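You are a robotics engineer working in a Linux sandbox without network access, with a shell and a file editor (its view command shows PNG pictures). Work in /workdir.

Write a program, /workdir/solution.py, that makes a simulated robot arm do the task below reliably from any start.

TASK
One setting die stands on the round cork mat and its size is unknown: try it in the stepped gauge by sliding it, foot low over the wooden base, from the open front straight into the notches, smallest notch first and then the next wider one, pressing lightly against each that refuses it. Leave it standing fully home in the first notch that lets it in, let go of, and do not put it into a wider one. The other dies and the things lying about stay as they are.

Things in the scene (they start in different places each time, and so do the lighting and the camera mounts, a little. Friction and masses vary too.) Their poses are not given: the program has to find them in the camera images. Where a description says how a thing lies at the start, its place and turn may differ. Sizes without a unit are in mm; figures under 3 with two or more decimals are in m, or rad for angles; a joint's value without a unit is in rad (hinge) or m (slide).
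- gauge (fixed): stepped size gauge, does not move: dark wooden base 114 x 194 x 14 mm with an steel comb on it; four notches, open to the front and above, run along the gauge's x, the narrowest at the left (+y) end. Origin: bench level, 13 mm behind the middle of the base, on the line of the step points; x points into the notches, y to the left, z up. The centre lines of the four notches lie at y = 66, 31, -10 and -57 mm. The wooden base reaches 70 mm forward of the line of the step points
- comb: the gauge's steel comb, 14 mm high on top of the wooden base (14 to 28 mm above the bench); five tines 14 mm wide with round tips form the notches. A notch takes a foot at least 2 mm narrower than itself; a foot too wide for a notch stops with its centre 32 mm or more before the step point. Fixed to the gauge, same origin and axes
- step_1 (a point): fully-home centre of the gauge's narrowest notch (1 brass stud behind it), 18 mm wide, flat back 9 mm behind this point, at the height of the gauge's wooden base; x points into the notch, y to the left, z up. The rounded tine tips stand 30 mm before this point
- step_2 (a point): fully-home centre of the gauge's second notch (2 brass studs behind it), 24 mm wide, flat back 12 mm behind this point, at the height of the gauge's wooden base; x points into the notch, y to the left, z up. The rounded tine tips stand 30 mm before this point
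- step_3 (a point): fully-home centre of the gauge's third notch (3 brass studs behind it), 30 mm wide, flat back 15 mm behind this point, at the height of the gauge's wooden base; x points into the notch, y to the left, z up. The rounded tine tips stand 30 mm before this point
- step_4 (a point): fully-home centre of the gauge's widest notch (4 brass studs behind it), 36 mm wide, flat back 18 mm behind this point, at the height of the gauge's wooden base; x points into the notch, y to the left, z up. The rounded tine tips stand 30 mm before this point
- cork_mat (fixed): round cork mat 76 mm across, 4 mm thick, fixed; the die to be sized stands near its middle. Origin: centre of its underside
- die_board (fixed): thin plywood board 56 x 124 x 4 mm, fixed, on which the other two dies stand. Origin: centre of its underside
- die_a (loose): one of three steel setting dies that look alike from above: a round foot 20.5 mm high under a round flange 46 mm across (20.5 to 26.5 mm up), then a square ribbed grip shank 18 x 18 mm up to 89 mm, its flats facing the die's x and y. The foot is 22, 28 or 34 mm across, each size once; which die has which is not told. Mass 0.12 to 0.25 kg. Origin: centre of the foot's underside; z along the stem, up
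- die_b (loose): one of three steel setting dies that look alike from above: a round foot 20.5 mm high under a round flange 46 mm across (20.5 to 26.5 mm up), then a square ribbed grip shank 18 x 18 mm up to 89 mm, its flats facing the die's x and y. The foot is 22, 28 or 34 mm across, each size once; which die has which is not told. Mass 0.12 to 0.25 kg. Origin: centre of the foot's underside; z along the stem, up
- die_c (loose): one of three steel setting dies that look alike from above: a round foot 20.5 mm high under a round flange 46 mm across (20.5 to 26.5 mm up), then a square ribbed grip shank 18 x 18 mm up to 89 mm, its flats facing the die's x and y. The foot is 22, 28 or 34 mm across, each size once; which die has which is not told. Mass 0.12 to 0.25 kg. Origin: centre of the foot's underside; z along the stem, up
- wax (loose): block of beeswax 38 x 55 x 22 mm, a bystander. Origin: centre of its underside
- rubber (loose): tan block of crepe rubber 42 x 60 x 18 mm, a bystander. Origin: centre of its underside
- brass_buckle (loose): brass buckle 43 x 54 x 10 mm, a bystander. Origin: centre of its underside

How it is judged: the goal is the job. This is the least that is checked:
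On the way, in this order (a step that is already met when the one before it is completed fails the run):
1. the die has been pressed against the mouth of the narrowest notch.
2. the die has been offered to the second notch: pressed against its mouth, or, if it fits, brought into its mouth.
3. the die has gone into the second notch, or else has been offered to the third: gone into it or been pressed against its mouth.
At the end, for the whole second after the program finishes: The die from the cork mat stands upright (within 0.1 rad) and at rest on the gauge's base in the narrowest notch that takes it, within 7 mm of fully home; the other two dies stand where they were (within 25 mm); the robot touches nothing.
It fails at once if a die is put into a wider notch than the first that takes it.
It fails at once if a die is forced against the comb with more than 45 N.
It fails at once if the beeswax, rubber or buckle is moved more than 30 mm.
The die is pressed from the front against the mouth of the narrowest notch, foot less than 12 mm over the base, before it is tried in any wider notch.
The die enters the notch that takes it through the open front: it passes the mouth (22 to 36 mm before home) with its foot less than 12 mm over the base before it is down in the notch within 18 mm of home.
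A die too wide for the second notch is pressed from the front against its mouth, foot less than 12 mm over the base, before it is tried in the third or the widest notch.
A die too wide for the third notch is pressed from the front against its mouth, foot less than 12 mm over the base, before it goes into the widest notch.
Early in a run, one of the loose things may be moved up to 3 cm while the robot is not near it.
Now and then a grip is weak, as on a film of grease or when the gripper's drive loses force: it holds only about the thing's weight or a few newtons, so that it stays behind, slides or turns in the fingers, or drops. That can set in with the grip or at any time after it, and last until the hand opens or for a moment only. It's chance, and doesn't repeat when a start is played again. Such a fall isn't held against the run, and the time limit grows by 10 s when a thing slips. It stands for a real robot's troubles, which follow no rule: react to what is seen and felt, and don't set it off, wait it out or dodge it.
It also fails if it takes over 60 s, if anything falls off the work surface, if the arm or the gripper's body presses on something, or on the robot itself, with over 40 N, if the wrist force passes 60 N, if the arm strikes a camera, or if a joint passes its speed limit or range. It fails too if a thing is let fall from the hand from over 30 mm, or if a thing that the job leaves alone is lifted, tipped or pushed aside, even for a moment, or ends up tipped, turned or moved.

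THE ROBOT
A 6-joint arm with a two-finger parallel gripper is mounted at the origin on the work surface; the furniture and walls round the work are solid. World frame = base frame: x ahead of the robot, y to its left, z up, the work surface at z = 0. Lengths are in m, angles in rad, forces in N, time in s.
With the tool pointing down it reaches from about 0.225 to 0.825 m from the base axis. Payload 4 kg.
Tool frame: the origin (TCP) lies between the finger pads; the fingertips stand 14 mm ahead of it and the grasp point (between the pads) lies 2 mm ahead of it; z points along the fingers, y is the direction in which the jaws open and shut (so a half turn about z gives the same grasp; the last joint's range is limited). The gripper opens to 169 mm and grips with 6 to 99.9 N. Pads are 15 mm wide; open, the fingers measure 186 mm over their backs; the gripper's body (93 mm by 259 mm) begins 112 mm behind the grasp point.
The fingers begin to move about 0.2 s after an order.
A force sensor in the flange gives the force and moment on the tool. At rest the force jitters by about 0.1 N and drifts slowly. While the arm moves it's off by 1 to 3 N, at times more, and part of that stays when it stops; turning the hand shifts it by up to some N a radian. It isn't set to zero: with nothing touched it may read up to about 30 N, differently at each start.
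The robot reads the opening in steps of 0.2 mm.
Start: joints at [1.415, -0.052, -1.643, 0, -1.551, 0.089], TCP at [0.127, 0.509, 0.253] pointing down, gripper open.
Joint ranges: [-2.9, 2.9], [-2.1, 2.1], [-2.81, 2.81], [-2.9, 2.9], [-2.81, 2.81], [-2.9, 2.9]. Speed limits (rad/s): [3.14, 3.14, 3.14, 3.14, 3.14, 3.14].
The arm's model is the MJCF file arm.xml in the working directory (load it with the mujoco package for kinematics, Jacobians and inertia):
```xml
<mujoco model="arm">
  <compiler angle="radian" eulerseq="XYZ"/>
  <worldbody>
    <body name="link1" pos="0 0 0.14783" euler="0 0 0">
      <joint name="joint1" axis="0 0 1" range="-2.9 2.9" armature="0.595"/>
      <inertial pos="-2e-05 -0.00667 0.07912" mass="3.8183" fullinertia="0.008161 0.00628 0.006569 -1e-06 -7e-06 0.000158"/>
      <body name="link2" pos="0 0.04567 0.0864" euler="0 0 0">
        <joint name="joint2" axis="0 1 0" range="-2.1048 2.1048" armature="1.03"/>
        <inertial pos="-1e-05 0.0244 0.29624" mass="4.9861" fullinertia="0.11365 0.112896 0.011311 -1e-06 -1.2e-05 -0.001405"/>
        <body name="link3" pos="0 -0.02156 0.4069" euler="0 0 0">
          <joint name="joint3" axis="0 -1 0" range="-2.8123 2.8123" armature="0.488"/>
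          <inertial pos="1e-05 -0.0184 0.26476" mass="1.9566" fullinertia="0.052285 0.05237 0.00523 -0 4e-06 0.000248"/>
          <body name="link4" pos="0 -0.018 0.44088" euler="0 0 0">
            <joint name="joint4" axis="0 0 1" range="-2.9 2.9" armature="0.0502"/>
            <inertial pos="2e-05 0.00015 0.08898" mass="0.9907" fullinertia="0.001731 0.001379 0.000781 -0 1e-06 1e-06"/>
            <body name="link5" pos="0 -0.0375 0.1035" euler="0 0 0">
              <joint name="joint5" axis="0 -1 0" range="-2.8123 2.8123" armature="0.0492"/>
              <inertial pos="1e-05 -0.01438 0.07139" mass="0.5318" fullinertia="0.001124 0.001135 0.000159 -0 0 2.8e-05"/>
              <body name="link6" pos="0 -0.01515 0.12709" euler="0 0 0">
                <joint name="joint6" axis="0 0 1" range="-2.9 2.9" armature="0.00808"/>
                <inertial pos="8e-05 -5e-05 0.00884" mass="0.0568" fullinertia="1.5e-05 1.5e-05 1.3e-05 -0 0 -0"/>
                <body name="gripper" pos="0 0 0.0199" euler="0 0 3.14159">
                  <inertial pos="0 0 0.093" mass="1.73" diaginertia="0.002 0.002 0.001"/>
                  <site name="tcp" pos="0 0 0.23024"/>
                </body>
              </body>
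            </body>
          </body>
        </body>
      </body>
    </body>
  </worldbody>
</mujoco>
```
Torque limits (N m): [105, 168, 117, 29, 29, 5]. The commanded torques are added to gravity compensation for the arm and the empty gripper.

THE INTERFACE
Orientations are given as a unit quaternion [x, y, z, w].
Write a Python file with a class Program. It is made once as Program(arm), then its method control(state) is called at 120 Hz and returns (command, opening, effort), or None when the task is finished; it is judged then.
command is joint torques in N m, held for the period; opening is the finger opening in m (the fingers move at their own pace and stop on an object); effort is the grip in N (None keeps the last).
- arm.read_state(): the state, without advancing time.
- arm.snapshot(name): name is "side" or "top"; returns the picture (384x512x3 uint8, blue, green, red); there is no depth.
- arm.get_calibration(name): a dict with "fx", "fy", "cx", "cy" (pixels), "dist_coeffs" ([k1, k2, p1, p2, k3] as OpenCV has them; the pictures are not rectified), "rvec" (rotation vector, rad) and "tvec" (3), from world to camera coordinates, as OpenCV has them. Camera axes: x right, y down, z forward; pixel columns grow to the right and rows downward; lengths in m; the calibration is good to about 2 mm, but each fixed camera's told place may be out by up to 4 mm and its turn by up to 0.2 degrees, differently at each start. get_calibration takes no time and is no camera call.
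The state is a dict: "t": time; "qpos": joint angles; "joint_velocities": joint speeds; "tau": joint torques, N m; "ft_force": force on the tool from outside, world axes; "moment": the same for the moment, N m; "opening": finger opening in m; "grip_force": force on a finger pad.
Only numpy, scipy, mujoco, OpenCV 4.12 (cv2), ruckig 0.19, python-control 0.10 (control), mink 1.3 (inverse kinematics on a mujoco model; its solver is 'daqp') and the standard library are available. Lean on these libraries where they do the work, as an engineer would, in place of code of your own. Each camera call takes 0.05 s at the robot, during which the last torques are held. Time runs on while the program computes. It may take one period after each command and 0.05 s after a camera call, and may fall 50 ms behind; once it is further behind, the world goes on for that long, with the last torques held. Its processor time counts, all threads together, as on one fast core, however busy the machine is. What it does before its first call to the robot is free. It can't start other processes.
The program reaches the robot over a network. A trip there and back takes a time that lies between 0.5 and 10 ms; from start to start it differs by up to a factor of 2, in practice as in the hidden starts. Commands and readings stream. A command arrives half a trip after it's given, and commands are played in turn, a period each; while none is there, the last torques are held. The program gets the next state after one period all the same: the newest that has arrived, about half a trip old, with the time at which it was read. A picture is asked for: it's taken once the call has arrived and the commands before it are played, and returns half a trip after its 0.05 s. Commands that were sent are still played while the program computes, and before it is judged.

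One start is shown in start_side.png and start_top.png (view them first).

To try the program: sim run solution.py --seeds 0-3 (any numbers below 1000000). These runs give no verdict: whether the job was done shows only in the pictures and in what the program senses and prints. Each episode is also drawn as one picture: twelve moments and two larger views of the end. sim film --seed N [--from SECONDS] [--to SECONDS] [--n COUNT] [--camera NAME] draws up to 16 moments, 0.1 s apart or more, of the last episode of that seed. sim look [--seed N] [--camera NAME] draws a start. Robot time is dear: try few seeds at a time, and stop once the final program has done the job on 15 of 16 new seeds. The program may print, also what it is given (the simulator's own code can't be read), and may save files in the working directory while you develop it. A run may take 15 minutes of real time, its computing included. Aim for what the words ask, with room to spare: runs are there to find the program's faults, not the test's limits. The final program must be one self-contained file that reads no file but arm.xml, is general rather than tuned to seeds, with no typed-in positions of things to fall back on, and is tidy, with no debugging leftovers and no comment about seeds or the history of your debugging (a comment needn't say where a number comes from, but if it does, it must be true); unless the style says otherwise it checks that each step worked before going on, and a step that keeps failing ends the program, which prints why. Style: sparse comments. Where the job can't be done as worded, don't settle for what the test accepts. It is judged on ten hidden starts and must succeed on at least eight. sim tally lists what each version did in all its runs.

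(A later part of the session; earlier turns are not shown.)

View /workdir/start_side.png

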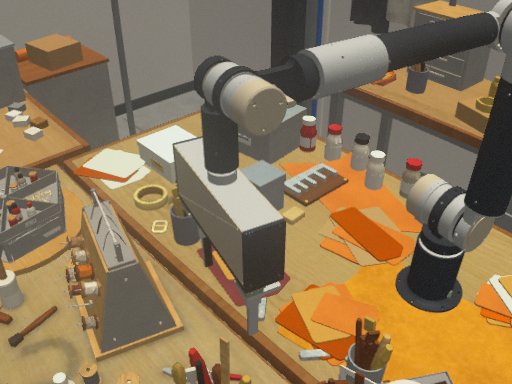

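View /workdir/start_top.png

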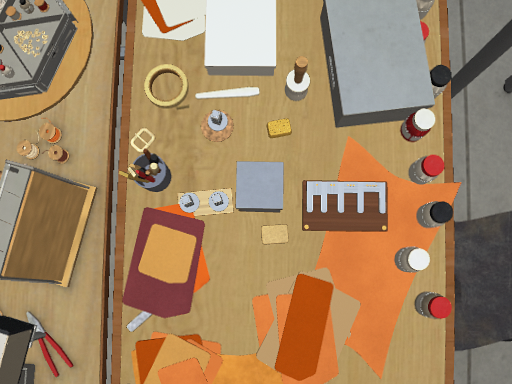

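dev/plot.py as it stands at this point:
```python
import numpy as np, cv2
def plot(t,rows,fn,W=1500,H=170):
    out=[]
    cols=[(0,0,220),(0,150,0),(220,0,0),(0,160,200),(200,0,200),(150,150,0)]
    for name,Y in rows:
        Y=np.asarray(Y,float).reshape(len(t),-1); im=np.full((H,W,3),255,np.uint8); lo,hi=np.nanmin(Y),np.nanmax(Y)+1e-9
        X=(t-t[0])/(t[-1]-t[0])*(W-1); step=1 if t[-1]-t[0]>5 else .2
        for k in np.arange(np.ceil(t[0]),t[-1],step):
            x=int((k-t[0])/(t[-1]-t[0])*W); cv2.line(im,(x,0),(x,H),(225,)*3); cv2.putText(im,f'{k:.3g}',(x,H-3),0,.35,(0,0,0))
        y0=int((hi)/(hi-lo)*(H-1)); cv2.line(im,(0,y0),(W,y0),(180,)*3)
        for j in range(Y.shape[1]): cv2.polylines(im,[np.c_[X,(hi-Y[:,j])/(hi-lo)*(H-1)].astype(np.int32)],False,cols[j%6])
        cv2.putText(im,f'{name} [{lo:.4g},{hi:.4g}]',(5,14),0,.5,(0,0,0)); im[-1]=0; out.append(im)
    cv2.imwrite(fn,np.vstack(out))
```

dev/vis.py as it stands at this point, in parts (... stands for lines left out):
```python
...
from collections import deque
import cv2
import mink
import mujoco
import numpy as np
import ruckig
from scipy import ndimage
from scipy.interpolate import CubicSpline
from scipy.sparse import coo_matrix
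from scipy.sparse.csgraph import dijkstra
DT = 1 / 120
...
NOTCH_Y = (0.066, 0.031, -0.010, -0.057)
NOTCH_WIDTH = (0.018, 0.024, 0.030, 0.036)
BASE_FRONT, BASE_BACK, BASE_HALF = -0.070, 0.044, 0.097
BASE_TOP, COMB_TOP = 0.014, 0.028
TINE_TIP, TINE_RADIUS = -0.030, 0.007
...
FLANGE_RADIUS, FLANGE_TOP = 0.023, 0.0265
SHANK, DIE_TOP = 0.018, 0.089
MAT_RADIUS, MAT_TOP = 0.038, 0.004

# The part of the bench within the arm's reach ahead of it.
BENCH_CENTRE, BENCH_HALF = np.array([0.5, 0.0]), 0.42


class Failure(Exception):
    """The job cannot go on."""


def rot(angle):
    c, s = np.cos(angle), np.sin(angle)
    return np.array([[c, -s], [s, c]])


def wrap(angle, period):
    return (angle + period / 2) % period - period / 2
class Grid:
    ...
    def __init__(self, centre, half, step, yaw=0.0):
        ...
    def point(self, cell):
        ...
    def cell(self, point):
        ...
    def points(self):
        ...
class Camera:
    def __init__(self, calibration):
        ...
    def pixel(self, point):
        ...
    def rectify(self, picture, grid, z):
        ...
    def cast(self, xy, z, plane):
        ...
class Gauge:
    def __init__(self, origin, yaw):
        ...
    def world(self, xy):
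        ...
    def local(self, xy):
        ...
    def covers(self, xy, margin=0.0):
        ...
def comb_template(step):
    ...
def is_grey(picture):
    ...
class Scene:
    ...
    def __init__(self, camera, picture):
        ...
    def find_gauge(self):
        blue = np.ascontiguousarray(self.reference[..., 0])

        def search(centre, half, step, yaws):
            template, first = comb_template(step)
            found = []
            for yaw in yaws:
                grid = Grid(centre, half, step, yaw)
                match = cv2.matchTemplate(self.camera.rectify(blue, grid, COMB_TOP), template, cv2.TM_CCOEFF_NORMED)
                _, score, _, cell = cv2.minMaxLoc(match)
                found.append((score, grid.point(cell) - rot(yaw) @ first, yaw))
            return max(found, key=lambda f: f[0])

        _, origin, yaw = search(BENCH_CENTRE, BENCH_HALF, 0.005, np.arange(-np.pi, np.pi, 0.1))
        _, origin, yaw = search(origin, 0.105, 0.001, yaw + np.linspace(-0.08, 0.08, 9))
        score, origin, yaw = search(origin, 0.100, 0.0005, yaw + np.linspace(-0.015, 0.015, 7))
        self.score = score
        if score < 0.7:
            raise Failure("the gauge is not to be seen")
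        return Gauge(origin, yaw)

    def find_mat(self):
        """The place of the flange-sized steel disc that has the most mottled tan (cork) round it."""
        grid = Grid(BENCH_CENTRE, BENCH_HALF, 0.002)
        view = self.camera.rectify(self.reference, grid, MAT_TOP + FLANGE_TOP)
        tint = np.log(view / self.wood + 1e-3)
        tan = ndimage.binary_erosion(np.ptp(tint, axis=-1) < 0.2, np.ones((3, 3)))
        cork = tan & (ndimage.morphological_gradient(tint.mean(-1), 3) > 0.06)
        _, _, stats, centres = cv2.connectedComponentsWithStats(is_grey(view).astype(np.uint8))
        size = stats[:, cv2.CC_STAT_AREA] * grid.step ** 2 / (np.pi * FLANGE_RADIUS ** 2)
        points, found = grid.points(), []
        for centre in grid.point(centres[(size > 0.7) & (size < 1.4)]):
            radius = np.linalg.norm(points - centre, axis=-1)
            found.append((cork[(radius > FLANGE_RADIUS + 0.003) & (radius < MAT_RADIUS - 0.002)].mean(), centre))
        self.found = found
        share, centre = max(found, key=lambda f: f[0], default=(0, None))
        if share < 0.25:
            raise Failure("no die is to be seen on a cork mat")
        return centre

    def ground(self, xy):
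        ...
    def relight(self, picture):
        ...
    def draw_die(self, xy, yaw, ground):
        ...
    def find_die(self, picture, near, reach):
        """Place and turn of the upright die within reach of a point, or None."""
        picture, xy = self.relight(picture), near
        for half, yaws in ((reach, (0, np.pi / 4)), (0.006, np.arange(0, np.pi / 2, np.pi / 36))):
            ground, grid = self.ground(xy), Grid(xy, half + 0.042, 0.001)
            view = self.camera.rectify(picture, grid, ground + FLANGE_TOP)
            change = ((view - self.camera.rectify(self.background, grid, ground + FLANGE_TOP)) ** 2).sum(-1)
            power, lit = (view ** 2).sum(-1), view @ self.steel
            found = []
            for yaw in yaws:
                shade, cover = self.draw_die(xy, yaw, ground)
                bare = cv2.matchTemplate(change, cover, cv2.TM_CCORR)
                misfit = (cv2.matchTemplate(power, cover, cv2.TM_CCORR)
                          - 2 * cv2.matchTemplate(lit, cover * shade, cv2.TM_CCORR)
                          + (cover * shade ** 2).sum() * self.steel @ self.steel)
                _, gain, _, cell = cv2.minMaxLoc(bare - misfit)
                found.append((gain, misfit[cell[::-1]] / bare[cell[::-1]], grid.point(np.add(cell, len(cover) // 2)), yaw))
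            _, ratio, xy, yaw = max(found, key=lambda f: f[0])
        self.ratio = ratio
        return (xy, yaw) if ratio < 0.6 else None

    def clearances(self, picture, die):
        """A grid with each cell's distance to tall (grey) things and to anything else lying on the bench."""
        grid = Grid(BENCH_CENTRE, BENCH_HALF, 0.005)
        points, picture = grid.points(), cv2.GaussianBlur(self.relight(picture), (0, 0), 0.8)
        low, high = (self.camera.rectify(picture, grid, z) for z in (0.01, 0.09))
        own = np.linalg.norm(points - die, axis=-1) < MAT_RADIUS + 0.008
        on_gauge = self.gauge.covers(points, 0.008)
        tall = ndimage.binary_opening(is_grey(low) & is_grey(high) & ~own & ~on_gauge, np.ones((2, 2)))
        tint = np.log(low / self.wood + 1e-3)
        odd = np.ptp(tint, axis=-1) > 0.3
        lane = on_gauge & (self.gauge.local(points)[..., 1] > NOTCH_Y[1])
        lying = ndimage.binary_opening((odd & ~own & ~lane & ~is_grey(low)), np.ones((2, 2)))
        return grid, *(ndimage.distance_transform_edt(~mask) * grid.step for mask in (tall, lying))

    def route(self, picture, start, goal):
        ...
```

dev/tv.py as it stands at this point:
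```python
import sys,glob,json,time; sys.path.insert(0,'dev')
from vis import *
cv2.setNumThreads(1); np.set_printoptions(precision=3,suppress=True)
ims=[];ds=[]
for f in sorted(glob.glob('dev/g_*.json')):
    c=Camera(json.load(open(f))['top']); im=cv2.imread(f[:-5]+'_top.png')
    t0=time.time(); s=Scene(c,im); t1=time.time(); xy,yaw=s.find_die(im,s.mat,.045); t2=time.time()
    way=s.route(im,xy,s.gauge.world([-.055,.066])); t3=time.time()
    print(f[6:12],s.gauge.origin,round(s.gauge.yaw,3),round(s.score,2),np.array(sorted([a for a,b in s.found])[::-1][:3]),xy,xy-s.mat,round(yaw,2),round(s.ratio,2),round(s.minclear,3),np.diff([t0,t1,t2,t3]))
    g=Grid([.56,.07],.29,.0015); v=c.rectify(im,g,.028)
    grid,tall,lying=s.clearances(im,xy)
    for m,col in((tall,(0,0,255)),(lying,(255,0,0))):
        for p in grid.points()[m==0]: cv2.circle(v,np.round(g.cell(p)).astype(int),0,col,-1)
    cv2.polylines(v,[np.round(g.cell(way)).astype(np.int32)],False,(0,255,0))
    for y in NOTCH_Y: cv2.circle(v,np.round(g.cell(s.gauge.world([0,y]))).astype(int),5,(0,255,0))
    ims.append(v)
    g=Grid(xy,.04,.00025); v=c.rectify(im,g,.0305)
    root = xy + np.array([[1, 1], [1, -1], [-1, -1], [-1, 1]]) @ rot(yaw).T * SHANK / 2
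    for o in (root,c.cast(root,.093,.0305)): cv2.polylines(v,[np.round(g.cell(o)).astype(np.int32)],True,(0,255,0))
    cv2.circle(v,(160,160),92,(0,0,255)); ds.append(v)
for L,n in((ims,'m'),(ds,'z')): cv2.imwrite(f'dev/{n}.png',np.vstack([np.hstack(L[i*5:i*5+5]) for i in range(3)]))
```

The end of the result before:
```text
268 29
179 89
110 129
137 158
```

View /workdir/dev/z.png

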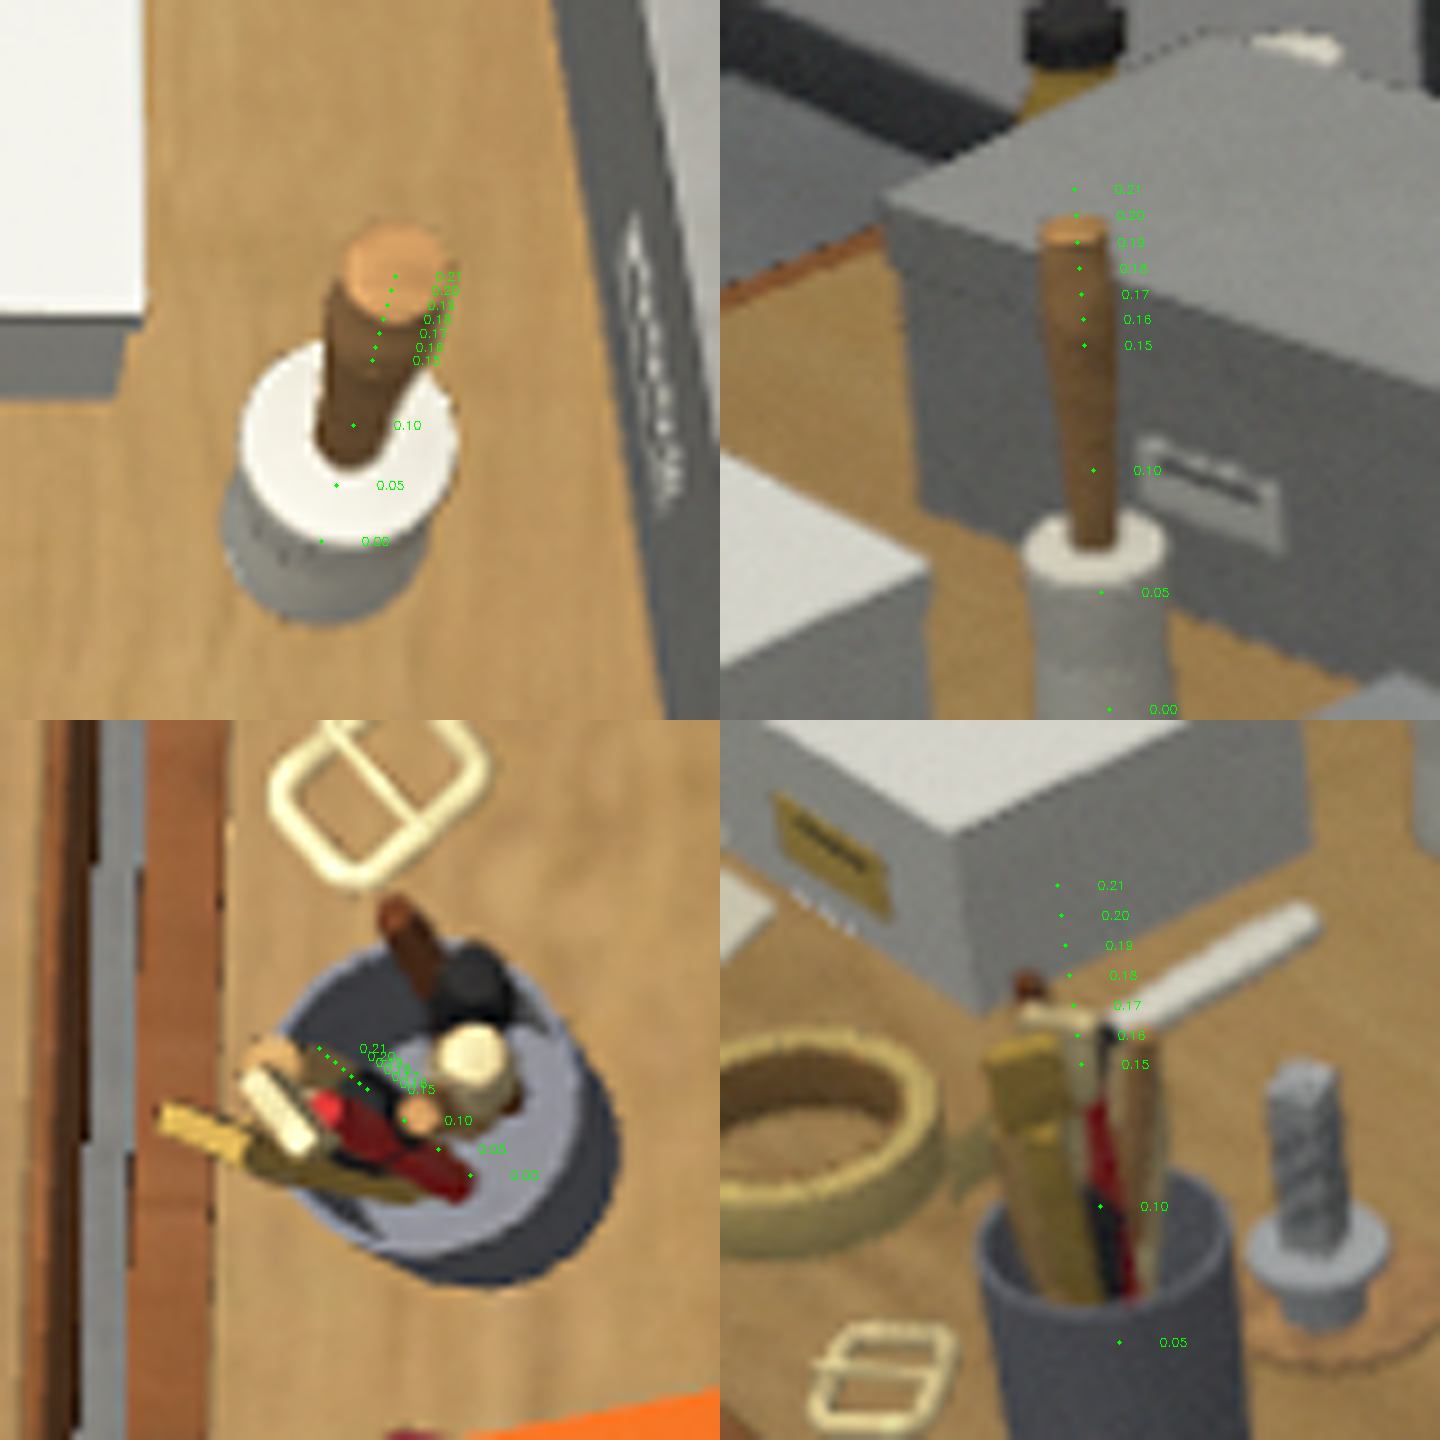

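```bash
cd /workdir; python - <<'E'
s=open('dev/vis.py').read()
a=s.index("    def clearances(")
head=s[:a]
head=head.replace("        self.score = score\n","").replace("        self.found = found\n","").replace("        self.ratio = ratio\n","")
head=head.replace('''

class Failure(Exception):
    """The job cannot go on."""
''','''
# Handling.
GRIP = 70.0
GRIP_HEIGHT = 0.060   # TCP above the foot's underside
CARRY_HEIGHT = 0.036  # foot above the bench: clears the comb, and a die that slides down is still between the pads
SLIDE_GAP = 0.003     # foot above the gauge's base
TRAVEL_HEIGHT = 0.25
OPEN = 0.050
START_X = -0.057      # where each try begins, in the gauge's frame
PRESS, TOUCH = 7.0, 4.0
WRIST_RANGE, TURN_RATE = 2.75, 1.7
ATTEMPTS = 6


class Failure(Exception):
    """The job cannot go on."""


class Mishap(Exception):
    """The die has to be let go of, looked for and picked up afresh."""
''')
tail='''
class Clutter:
    """What stands and lies round the die in one picture. Grey things count as tall."""

    def __init__(self, scene, picture, die):
        self.grid = grid = Grid(BENCH_CENTRE, BENCH_HALF, 0.005)
        points, picture = grid.points(), cv2.GaussianBlur(scene.relight(picture), (0, 0), 0.8)
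        low, high = (scene.camera.rectify(picture, grid, z) for z in (0.01, DIE_TOP))
        other = np.linalg.norm(points - die, axis=-1) > MAT_RADIUS + 0.008
        on_gauge = scene.gauge.covers(points, 0.008)
        speck = np.ones((2, 2))
        tall = ndimage.binary_opening(is_grey(low) & is_grey(high) & other & ~on_gauge, speck)
        labels = ndimage.label(tall)[0]
        slender = tall & (np.bincount(labels.ravel())[labels] * grid.step ** 2 < 0.08 ** 2)
        tint = np.log(low / scene.wood + 1e-3)
        odd = (np.ptp(tint, axis=-1) > 0.3) | (tint.mean(-1) > 0.13)
        lane = on_gauge & (scene.gauge.local(points)[..., 1] > NOTCH_Y[1])
        lying = ndimage.binary_opening(odd & other & ~lane & ~is_grey(low), speck)
        self.tall, self.slender, self.lying = (
            ndimage.distance_transform_edt(~mask) * grid.step for mask in (tall, slender, lying))
        self.walls = points[tall & (high.sum(-1) < 0.62 * scene.steel.sum())]

    def clearance(self, points):
        return ndimage.map_coordinates(self.tall, self.grid.cell(points).T[::-1], order=1, mode="nearest").min()

    def crowding(self, xy, yaw):
        """How badly a hand gripping here is in the way of tall things; 1 is worth about a radian of turning."""
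        along, across = abs((self.walls - xy) @ rot(yaw)).T
        fingers = xy + np.outer([-1, 1], rot(yaw)[:, 0]) * (OPEN / 2 + 0.005)
        return np.sum((along < 0.15) & (across < 0.05)) / 12 + 20 * (self.clearance(fingers) < 0.018)

    def route(self, start, goal):
        """Points of a smooth way round the tall things, and beside the lying ones where there is room."""
        grid = self.grid
        cost = (1 + 40 * np.clip(1 - self.tall / 0.050, 0, 1) ** 2 + 1e3 * (self.tall < FLANGE_RADIUS + 0.012)
                + 8 * np.clip(1 - self.slender / 0.11, 0, 1) + 5 * np.clip(1 - self.lying / 0.032, 0, 0.7)).ravel()
        index = np.arange(grid.n ** 2).reshape(grid.n, grid.n)
        inner = index[2:-2, 2:-2].ravel()
        hops = np.array([(0, 1), (1, 0), (1, 1), (1, -1), (1, 2), (2, 1), (1, -2), (2, -1)])
        a = np.tile(inner, len(hops))
        b = a + np.repeat(hops @ [grid.n, 1], len(inner))
        weights = (cost[a] + cost[b]) * np.repeat(np.hypot(*hops.T), len(inner))
        first, last = (index[tuple(np.round(grid.cell(p)).astype(int)[::-1])] for p in (start, goal))
        _, onward = dijkstra(coo_matrix((weights, (a, b)), (index.size,) * 2), False, last, True)
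        cells = [first]
        while cells[-1] != last:
            cells.append(onward[cells[-1]])
        way = np.vstack([start, grid.point(np.column_stack(np.divmod(cells, grid.n)[::-1]))[1:-1], goal])
        along = np.r_[0, np.cumsum(np.linalg.norm(np.diff(way, axis=0), axis=1))]
        even = np.linspace(0, along[-1], int(along[-1] / grid.step) + 4)
        way = np.column_stack([np.interp(even, along, w) for w in way.T])
        way = np.pad(way, ((12, 12), (0, 0)), "reflect", reflect_type="odd")
        way = ndimage.gaussian_filter1d(way, 3, axis=0)[12:-12]
        if self.clearance(way[len(way) // 8:]) < FLANGE_RADIUS + 0.006:
            raise Failure("there is no free way from the die to the gauge")
        return way


def tool_rotation(yaw):
    """Tool pointing down, jaws opening along the given heading."""
    c, s = np.cos(yaw), np.sin(yaw)
    return mink.SO3.from_matrix(np.array([[-s, c, 0], [c, s, 0], [0, 0, -1.0]]))


def wrist_angle(xy, yaw):
    """About where the last joint stands with the tool pointing down."""
    return np.arctan2(xy[..., 1], xy[..., 0]) - yaw - np.pi / 2


class Servo:
    """Tracks a pose (x, y, z, yaw) by computed torque. With no integral term it yields in contact."""

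    RATE = np.array([26.0, 32, 32, 32, 32, 45])
    DRY_FRICTION = np.array([1.2, 3.0, 3.0, 0.42, 0.42, 0.08])
    VISCOUS_FRICTION = np.array([1.5, 1.4, 1.4, 0.5, 0.5, 0.42])

    def __init__(self):
        self.model = mujoco.MjModel.from_xml_path("arm.xml")
        self.model.opt.gravity[:] = 0
        self.data = mujoco.MjData(self.model)
        self.goal = mink.Configuration(self.model)
        self.task = mink.FrameTask("tcp", "site", position_cost=1.0, orientation_cost=1.0)
        self.limits = [mink.ConfigurationLimit(self.model, min_distance_from_limits=0.04)]
        self.speed = np.zeros(6)
        self.pose = None

    def sense(self, state):
        data = self.data
        data.qpos[:], data.qvel[:] = state["qpos"], state["joint_velocities"]
        mujoco.mj_forward(self.model, data)
        axes = data.site_xmat[0].reshape(3, 3)
        self.tcp = data.site_xpos[0].copy()
        self.foot = self.tcp + GRIP_HEIGHT * axes[:, 2]
        if self.pose is None:
            self.pose = np.r_[self.tcp, np.arctan2(axes[1, 1], axes[0, 1])]
            self.tilt = (mink.SO3.from_matrix(axes.copy()) @ tool_rotation(self.pose[3]).inverse()).log()
            self.goal.update(data.qpos)

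    def torque(self):
        self.tilt *= 0.97
        rotation = mink.SO3.exp(self.tilt) @ tool_rotation(self.pose[3])
        self.task.set_target(mink.SE3.from_rotation_and_translation(rotation, self.pose[:3]))
        speed = mink.solve_ik(self.goal, [self.task], DT, "daqp", 1e-9, limits=self.limits)
        self.goal.integrate_inplace(speed, DT)
        accel, self.speed = np.clip((speed - self.speed) / DT, -10, 10), speed
        error = self.goal.q - 1.5 * DT * speed - self.data.qpos
        stiff, damp = np.zeros(6), np.zeros(6)
        mujoco.mj_mulM(self.model, self.data, stiff, self.RATE * error)
        mujoco.mj_mulM(self.model, self.data, damp, accel + 1.5 * self.RATE * (speed - self.data.qvel))
        friction = self.DRY_FRICTION * np.tanh((speed + 4 * error) / 0.01) + self.VISCOUS_FRICTION * speed
        return self.RATE * stiff + damp + friction + self.data.qfrc_bias


class Program:
    def __init__(self, arm):
        self.arm = arm
        self.servo = Servo()
        self.forces = deque(maxlen=60)
        self.opening = OPEN
        self.holding = self.resting = False
        self.notch = 0
        self.job = self.run()

    def control(self, state):
        self.state = state
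        self.servo.sense(state)
        self.forces.append(np.array(state["ft_force"]))
        try:
            next(self.job)
        except StopIteration:
            return None
        except Failure as why:
            print(f"Stopped: {why}.")
            return None
        return np.zeros(6) if self.resting else self.servo.torque(), self.opening, GRIP

    # Sensing

    def force(self, samples=3):
        return np.mean(list(self.forces)[-samples:], 0)

    def settled_force(self, seconds=0.25):
        yield from self.wait(seconds)
        return self.force(round(0.7 * seconds / DT))

    def snapshot(self, name):
        """Joint friction holds the arm while no new torques come."""
        self.resting = True
        yield
        self.resting = False
        return self.arm.snapshot(name)

    def grip_lost(self):
        return self.holding and (abs(self.state["opening"] - SHANK) > 0.003 or self.state["grip_force"] < 0.3 * GRIP)

    def check_grip(self):
        if self.grip_lost():
            raise Mishap("the grip gave way")

    # Motion

    def wait(self, seconds):
        for _ in range(round(seconds / DT)):
            yield

    def follow(self, path, rate, accel, until=None):
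        """Run along path(s), s from 0 to 1; brake and return True once until() holds."""
        planner, now, step = ruckig.Ruckig(1, DT), ruckig.InputParameter(1), ruckig.OutputParameter(1)
        now.current_position, now.target_position = [0.0], [1.0]
        now.max_velocity, now.max_acceleration, now.max_jerk = [rate], [accel], [12 * accel]
        stopped, result = False, ruckig.Result.Working
        while result == ruckig.Result.Working:
            if not stopped and (self.grip_lost() or until is not None and until()):
                stopped = True
                now.control_interface = ruckig.ControlInterface.Velocity
                now.max_acceleration, now.max_jerk = [2 * accel], [60 * accel]
            result = planner.update(now, step)
            step.pass_to_input(now)
            self.servo.pose = path(min(step.new_position[0], 1.0))
            yield
        self.check_grip()
        return stopped

    def move(self, xy=None, z=None, yaw=None, speed=0.35, accel=1.3, until=None):
        start = self.servo.pose.copy()
        end = np.r_[start[:2] if xy is None else xy, start[2] if z is None else z, start[3] if yaw is None else yaw]
        length, turn = max(np.linalg.norm((end - start)[:3]), 1e-3), max(abs(end[3] - start[3]), 1e-3)
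        return (yield from self.follow(lambda s: start + s * (end - start), min(speed / length, TURN_RATE / turn),
                                       min(accel / length, 6 / turn), until))

    def lower(self, z, speed, limit=TOUCH):
        """Go down to z or until something pushes back; True if it did."""
        free = self.force(12)[2]
        return (yield from self.move(z=z, speed=speed, accel=0.5, until=lambda: self.force()[2] - free > limit))

    def hold_up(self, move):
        """Do a level move, given as a function of its stop condition, minding the die's weight and bumps."""
        loaded = (yield from self.settled_force())[2]
        if self.empty - loaded < 0.45 * self.weight:
            raise Mishap("the die's weight is not in the hand")

        def trouble():
            bump = np.linalg.norm((self.force() - self.force(60))[:2]) > 9
            return bump or self.force(14)[2] - loaded > max(0.65 * self.weight, 1.0)

        if (yield from move(trouble)):
            raise Mishap("the die slipped or met something")

    # The job

    def run(self):
        picture = yield from self.snapshot("top")
        self.scene = Scene(Camera(self.arm.get_calibration("top")), picture)
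        self.gauge = self.scene.gauge
        near, placed = self.scene.mat, False
        for attempt in range(ATTEMPTS + 1):
            picture, xy, yaw = yield from self.look_for_die(near)
            if placed:
                miss = np.linalg.norm(self.gauge.local(xy) - [0, NOTCH_Y[self.notch]])
                print(f"The die stands {1e3 * miss:.1f} mm from home in notch {self.notch + 1}.")
                if miss < 0.005:
                    return
            if attempt == ATTEMPTS:
                break
            try:
                placed = False
                yield from self.fetch(picture, xy, yaw, watch=attempt == 0)
                yield from self.try_notches()
                placed = True
            except Mishap as why:
                print(f"{self.state['t']:.1f} s: {why}; taking the die afresh.")
            near = self.servo.foot[:2]
            yield from self.let_go()
        raise Failure(f"the die is not home after {ATTEMPTS} attempts")

    def look_for_die(self, near):
        bearing = np.arctan2(near[1], near[0]) + 0.45
        yield from self.move(z=TRAVEL_HEIGHT)
        yield from self.move(xy=0.33 * rot(bearing)[:, 0], yaw=bearing - np.pi)
        for reach in (0.045, 0.045, 0.09):
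            yield from self.wait(0.1)
            self.side_view = yield from self.snapshot("side")
            picture = yield from self.snapshot("top")
            found = self.scene.find_die(picture, near, reach)
            if found is not None:
                return picture, *found
        raise Failure("the die is not to be seen standing upright")

    def die_moved(self, xy, ground):
        """Compare the die's lower part in the side picture with how it looked when the die was located."""
        now = yield from self.snapshot("side")
        camera = Camera(self.arm.get_calibration("side"))
        u, v = np.round(camera.pixel([*xy, ground + FLANGE_TOP])).astype(int)
        before, after = (p[v - 11:v + 10, u - 10:u + 11] for p in (self.side_view, now))
        return cv2.matchTemplate(before, after, cv2.TM_CCOEFF_NORMED)[0, 0] < 0.8

    def plan(self, clutter, xy):
        """Poses along the carry, jaws in the direction of travel so that a loose die is pushed along upright."""
        goal = self.gauge.world([START_X, NOTCH_Y[self.notch]])
        if self.gauge.covers(xy):
            way, heading = np.linspace(xy, goal, 4), np.full(4, self.gauge.yaw)
            heading += np.pi * np.round((self.grip_yaw - heading) / np.pi)
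        else:
            way = clutter.route(xy, goal)
            heading = np.unwrap(np.arctan2(*np.gradient(way, axis=0).T[::-1]))
            heading = ndimage.gaussian_filter1d(heading, 7, mode="nearest")
            heading += np.pi * np.round(wrist_angle(way, heading).mean() / np.pi)
        ends = self.gauge.yaw + np.pi * np.arange(-2, 3)
        ends = ends[abs(wrist_angle(goal, ends)) < WRIST_RANGE]
        end = ends[np.argmin(abs(ends - heading[-1]))]
        heading += np.clip(wrist_angle(way, heading) - WRIST_RANGE, 0, None)
        heading += np.clip(wrist_angle(way, heading) + WRIST_RANGE, None, 0)
        return np.column_stack([way, np.full(len(way), CARRY_HEIGHT + GRIP_HEIGHT), heading]), end

    def fetch(self, picture, xy, die_yaw, watch):
        clutter = Clutter(self.scene, picture, xy)
        poses, end_yaw = self.plan(clutter, xy)
        # Gripping with the hand turned as at the gauge cancels most of the camera's error.
        yaws = die_yaw + np.pi / 2 * np.arange(-4, 4)
        yaw = min(yaws[abs(wrist_angle(xy, yaws)) < WRIST_RANGE],
                  key=lambda y: clutter.crowding(xy, y) + abs(y - end_yaw))
        yield from self.pick(xy, yaw, watch)

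        length = max(np.linalg.norm(np.diff(poses[:, :2], axis=0), axis=1).sum(), 1e-3)
        path = CubicSpline(np.linspace(0, 1, len(poses)), poses)
        bend = abs(np.diff(poses[:, 3])).max() * len(poses) + 1e-3

        def carry(until):
            return ((yield from self.move(yaw=poses[0, 3], until=until))
                    or (yield from self.follow(path, min(0.14 / length, TURN_RATE / bend), 0.5 / length, until))
                    or (yield from self.move(yaw=end_yaw, until=until)))

        yield from self.hold_up(carry)

    def pick(self, xy, yaw, watch):
        ground = self.scene.ground(xy)
        self.grip_yaw = yaw
        yield from self.move(xy=xy, yaw=yaw)
        blocked = yield from self.lower(ground + DIE_TOP + 0.032, 0.2, 12)
        if watch and (yield from self.die_moved(xy, ground)):
            raise Mishap("the die has been moved")
        if blocked or (yield from self.lower(ground + GRIP_HEIGHT, 0.07, 6)):
            raise Mishap("the hand met something on the way down")
        self.opening = 0.0
        self.empty = (yield from self.settled_force())[2]
        for _ in range(round(1.5 / DT)):
            yield
            if self.state["grip_force"] > 0.8 * GRIP:
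                break
        yield from self.wait(0.1)
        self.holding = True
        self.check_grip()
        yield from self.move(z=CARRY_HEIGHT + GRIP_HEIGHT, speed=0.08, accel=0.4)
        self.weight = max(self.empty - (yield from self.settled_force())[2], 1.1)

    def touch_base(self):
        """Stand the die on the base, which also shows that it sits firmly where it was gripped."""
        standing = BASE_TOP + GRIP_HEIGHT
        if self.servo.pose[2] > standing + 0.008:
            yield from self.lower(standing + 0.005, 0.04)
        if not (yield from self.lower(standing - 0.005, 0.012)):
            raise Mishap("the die slides in the fingers")
        if abs(self.servo.tcp[2] - standing) > 0.003:
            raise Mishap("the die has shifted in the fingers")
        return self.servo.tcp[2]

    def try_notches(self):
        offset = 0.0
        height = (yield from self.touch_base()) + SLIDE_GAP
        yield from self.move(z=height, speed=0.03)
        while True:
            depth, side = yield from self.push()
            side -= NOTCH_Y[self.notch]
            if depth > -0.012:
                print(f"{self.state['t']:.1f} s: notch {self.notch + 1} takes the die.")
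                yield from self.touch_base()
                return
            if depth > -0.020 or abs(side - offset) > (0.004 if offset else 0.012):
                raise Mishap(f"the die stopped askew at notch {self.notch + 1}")
            if self.notch == len(NOTCH_Y) - 1:
                raise Failure("no notch takes the die")
            # Only a die that is still held as before has really been refused.
            offset = side
            yield from self.move(xy=self.gauge.world([depth - 0.005, NOTCH_Y[self.notch] + offset]), speed=0.06)
            yield from self.move(xy=self.gauge.world([START_X, NOTCH_Y[self.notch] + offset]), speed=0.06)
            yield from self.touch_base()
            print(f"{self.state['t']:.1f} s: notch {self.notch + 1} refuses the die "
                  f"{-1e3 * depth:.1f} mm before home, {1e3 * side:+.1f} mm aside.")
            self.notch += 1
            yield from self.move(z=height, speed=0.03)
            front = self.gauge.world([START_X, NOTCH_Y[self.notch] + offset])
            yield from self.hold_up(lambda until: self.move(xy=front, speed=0.07, accel=0.4, until=until))

    def push(self):
        """Slide the die at the notch until it stays blocked; return where its foot then is, in the gauge's frame.

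        The hand gives way sideways, and sways while it is blocked, so that the foot cannot hang on one tine.
        """
        zero = yield from self.settled_force()
        aim, velocity = self.gauge.local(self.servo.pose[:2]), np.zeros(2)
        sway_period, blocked, phase, mark, trail = 0.7, 0.0, 0.0, -np.inf, []
        for _ in range(round(7 / DT)):
            self.check_grip()
            resist, aside = (self.force() - zero)[:2] @ self.gauge.axes * [-1, 1]
            foot = self.gauge.local(self.servo.foot[:2])
            if foot[0] > 0.012 or np.hypot(resist, aside) > 25:
                raise Mishap("the push went wrong")
            inside, pressing = foot[0] > -0.012, resist > 0.6 * PRESS
            if foot[0] > mark + 0.001:
                mark, blocked, trail = foot[0], 0.0, []
            if pressing:
                blocked += DT
                trail.append(foot)
            if blocked > (0.25 if inside else sway_period):
                break
            if pressing and not inside:
                phase += 2 * np.pi * DT / sway_period
            wanted = [np.clip(0.005 * (PRESS - resist), -0.025, 0.025),
                      0.003 * (aside - np.clip(aside, -1, 1)) + (pressing and not inside) * 0.02 * np.cos(phase)]
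            velocity += 0.25 * (wanted - velocity)
            aim += velocity * DT
            self.servo.pose[:2] = self.gauge.world(aim)
            yield
        else:
            raise Mishap("the die neither went in nor was refused")
        seat = np.median(trail, 0)
        yield from self.move(xy=self.gauge.world(seat - [0.001, 0]), speed=0.04)
        return seat

    def let_go(self):
        held, self.holding = self.holding and self.state["opening"] > SHANK - 0.003, False
        if held:
            ground = self.scene.ground(self.servo.foot[:2])
            if self.servo.tcp[2] > ground + GRIP_HEIGHT + 0.001:
                yield from self.lower(ground + GRIP_HEIGHT - 0.001, 0.025)
        if self.state["opening"] > SHANK - 0.003:
            self.opening = OPEN
            for _ in range(round(1.5 / DT)):
                yield
                if self.state["opening"] > OPEN - 0.008:
                    break
        yield from self.move(z=TRAVEL_HEIGHT)
        self.opening = OPEN
'''
open('solution.py','w').write(head+tail)
E
cat > dev/tail.py <<'E'

import pickle, os
_P=Program
class Program(_P):
    def __init__(s,arm):
        super().__init__(arm); s.log=[]; s.pics=[]
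    def snapshot(s,n):
        p=yield from super().snapshot(n); s.pics.append((n,s.state['t'],p)); return p
    def control(s,st):
        o=super().control(st)
        if o is None:
            f=f'/workdir/dev/r_{os.urandom(2).hex()}.pkl'; print(f)
            pickle.dump((s.log,s.pics,{c:s.arm.get_calibration(c) for c in('top','side')}),open(f,'wb')); return
        s.log.append(dict(st,cmd=o[0],x=s.servo.pose.copy(),p=s.servo.tcp,foot=s.servo.foot,qd=s.servo.goal.q.copy()))
        return o
E
cat > dev/tv.py <<'E'
import sys,glob,json,time; sys.path.insert(0,'.')
from solution import *
cv2.setNumThreads(1); np.set_printoptions(precision=3,suppress=True)
ims=[]
for f in sorted(glob.glob('dev/g_*.json')):
    c=Camera(json.load(open(f))['top']); im=cv2.imread(f[:-5]+'_top.png')
    s=Scene(c,im); xy,dy=s.find_die(im,s.mat,.045); cl=Clutter(s,im,xy)
    p=Program(None); p.scene=s; p.gauge=s.gauge; poses,end=p.plan(cl,xy); way=poses[:,:2]
    yaws = dy + np.pi / 2 * np.arange(-4, 4)
    yaw = min(yaws[abs(wrist_angle(xy, yaws)) < WRIST_RANGE], key=lambda y: cl.crowding(xy, y) + abs(y - end))
    print(f[6:12],round(cl.clearance(way),3),np.degrees([yaw,poses[0,3],poses[-1,3],end]).round(),cl.crowding(xy,yaw),cl.crowding(xy,yaw+1.57))
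    g=Grid([.56,.09],.29,.0015); v=c.rectify(im,g,.028)
    for m,col in((cl.tall,(0,0,255)),(cl.lying,(255,0,0)),(cl.slender,(255,255,0))):
        for q in cl.grid.points()[m==0]: cv2.circle(v,np.round(g.cell(q)).astype(int),0,col,-1)
    cv2.polylines(v,[np.round(g.cell(way)).astype(np.int32)],False,(0,255,0))
    cv2.polylines(v,[np.round(g.cell(xy+np.array([[.13,.03],[.13,-.03],[-.13,-.03],[-.13,.03]])@rot(yaw).T)).astype(np.int32)],True,(255,255,255))
    ims.append(v)
cv2.imwrite(f'dev/m.png',np.vstack([np.hstack(ims[i*5:i*5+5]) for i in range(3)]))
E
python dev/tv.py
```

View /workdir/dev/m.png

```text
215868 0.048 [-150. -116. -165. -170.] 0.0 0.0
215896 0.048 [-215.  -61. -168. -190.] 0.6666666666666666 0.0
215898 0.046 [-200.  -71. -172. -185.] 0.16666666666666666 0.08333333333333333
3b83fd 0.046 [-185. -118. -181. -188.] 0.0 0.0
3e7bc4 0.044 [-150. -126. -155. -188.] 0.0 0.0
42b9fa 0.044 [-165.  -52. -181. -191.] 0.08333333333333333 1.8333333333333333
4b7f3f 0.048 [-180.  -76. -150. -171.] 0.0 1.5833333333333333
4fd89a 0.045 [-155.  -33. -175. -186.] 0.0 0.6666666666666666
52412d 0.045 [-145.  -72. -178. -186.] 0.0 1.0833333333333333
80eb5d 0.045 [-150. -118. -159. -183.] 0.0 0.16666666666666666
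8c5059 0.045 [-185.  -97. -149. -174.] 0.08333333333333333 0.0
ad95bd 0.045 [-165. -107. -182. -174.] 0.0 0.16666666666666666
ca7d29 0.044 [-155.  -56. -176. -183.] 0.0 0.6666666666666666
cb67f6 0.048 [-160.  -70. -176. -190.] 0.0 0.5
ee6c94 0.045 [-200. -103. -176. -184.] 0.0 0.0
```

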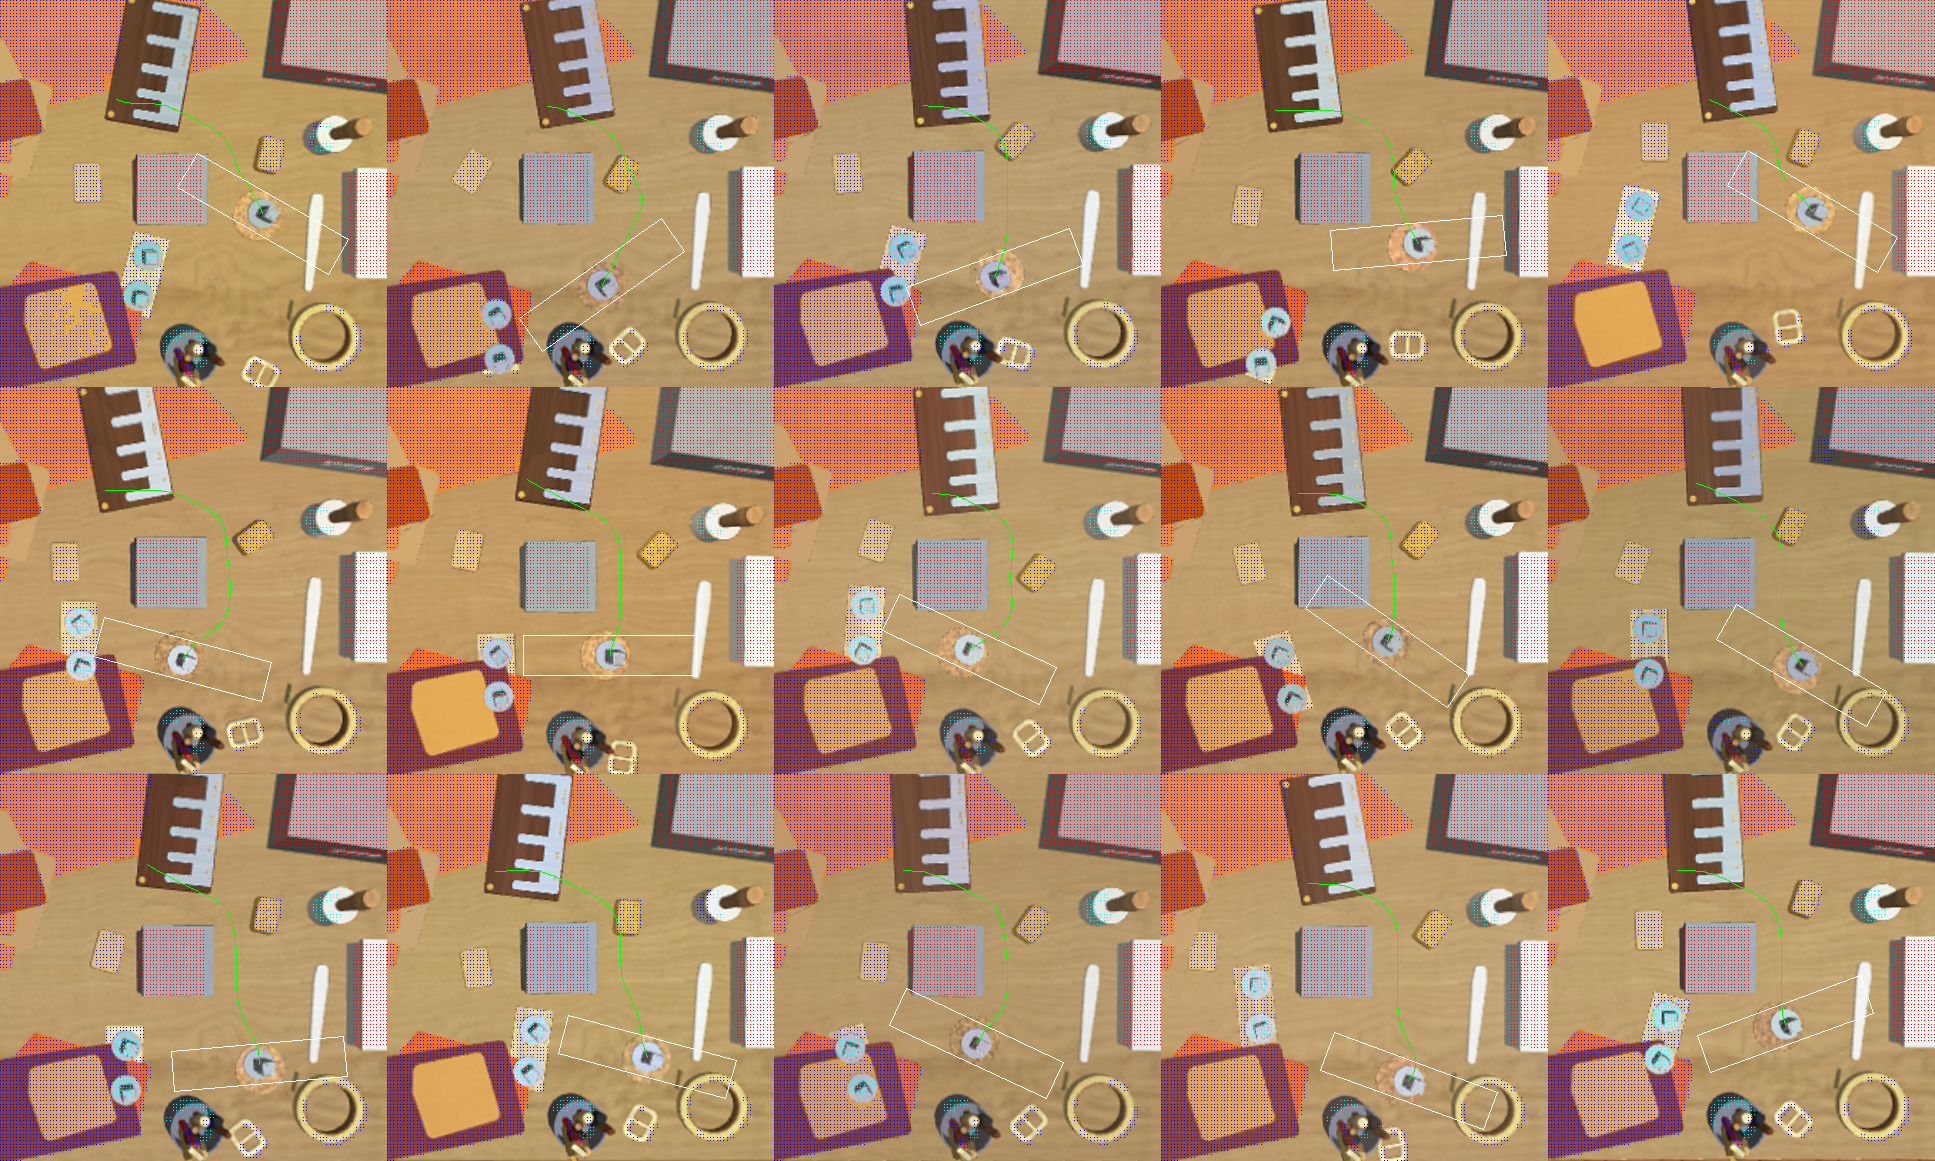

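```bash
cd /workdir; python - <<'E'
s=open('solution.py').read()
s=s.replace("self.walls = points[tall & (high.sum(-1) < 0.62 * scene.steel.sum())]","self.walls = points[other & ~on_gauge & is_grey(high) & (high.sum(-1) < 0.62 * scene.steel.sum())]")
s=s.replace("(across < 0.05)) / 12","(across < 0.055)) / 10")
open('solution.py','w').write(s)
E
python dev/tv.py; cat > dev/pl.py <<'E'
import sys,pickle,glob,os; sys.path.insert(0,'dev')
from plot import *
f=f'dev/r_{sys.argv[1]}.pkl' if sys.argv[1]!='last' else max(glob.glob('dev/r_*.pkl'),key=os.path.getmtime)
log,pics,cal=pickle.load(open(f,'rb'))
if len(sys.argv)>2: log=[l for l in log if float(sys.argv[2])<l['t']<float(sys.argv[3])]
g=lambda k:np.array([l[k] for l in log]); t=g('t'); F=g('ft_force')-g('ft_force')[0]
plot(t,[('foot xy',g('foot')[:,:2]-g('foot')[0,:2]),('foot z',np.minimum(g('foot')[:,2],.05)),('perr mm',1e3*(g('p')-g('x')[:,:3])),('qerr',g('qpos')-g('qd')),('Fxy',F[:,:2]),('Fz',F[:,2]),('M',g('moment')-g('moment')[0]),('open,grip',np.c_[np.minimum(g('opening'),.06)*1e3,g('grip_force')])],'dev/z.png',W=1800,H=160)
E
cat solution.py dev/tail.py > dev/run.py; sim run dev/run.py --seeds 0; python dev/pl.py last
```

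View /workdir/dev/z.png

```text
215868 0.048 [ -60. -116. -165. -170.] 1.7 5.0
215896 0.048 [-125.  -61. -168. -190.] 0.0 4.9
215898 0.046 [-110.  -71. -172. -185.] 0.8 3.1
3b83fd 0.046 [ -95. -118. -181. -188.] 0.0 8.4
3e7bc4 0.044 [-150. -126. -155. -188.] 0.0 1.2
42b9fa 0.044 [-165.  -52. -181. -191.] 0.1 9.1
4b7f3f 0.048 [-180.  -76. -150. -171.] 0.0 4.6
4fd89a 0.045 [-155.  -33. -175. -186.] 0.0 5.4
52412d 0.045 [-145.  -72. -178. -186.] 0.2 4.7
80eb5d 0.045 [-150. -118. -159. -183.] 0.0 1.6
8c5059 0.045 [ -95.  -97. -149. -174.] 0.0 5.4
ad95bd 0.045 [-165. -107. -182. -174.] 0.0 1.1
ca7d29 0.044 [-155.  -56. -176. -183.] 0.6 7.4
cb67f6 0.048 [-160.  -70. -176. -190.] 0.9 3.1
ee6c94 0.045 [-110. -103. -176. -184.] 0.0 3.3
seed 0: ran (51.23 s, 0.42 s of it while the program computed)
  peaks (forces smoothed over 0.04 s; joint_speed as a share of its limit): {'wrist_N': 19.1, 'joint_speed': 0.6}
  printed:
    4.8 s: the hand met something on the way down; taking the die afresh.
    15.9 s: the die slipped or met something; taking the die afresh.
    25.4 s: the die's weight is not in the hand; taking the die afresh.
    35.4 s: the die slipped or met something; taking the die afresh.
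    46.2 s: the die slipped or met something; taking the die afresh.
    Stopped: the die is not to be seen standing upright.
    /workdir/dev/r_80ee.pkl
seed 0 drawn, picture: /workdir/pics/film_20_0.png
1 run
```

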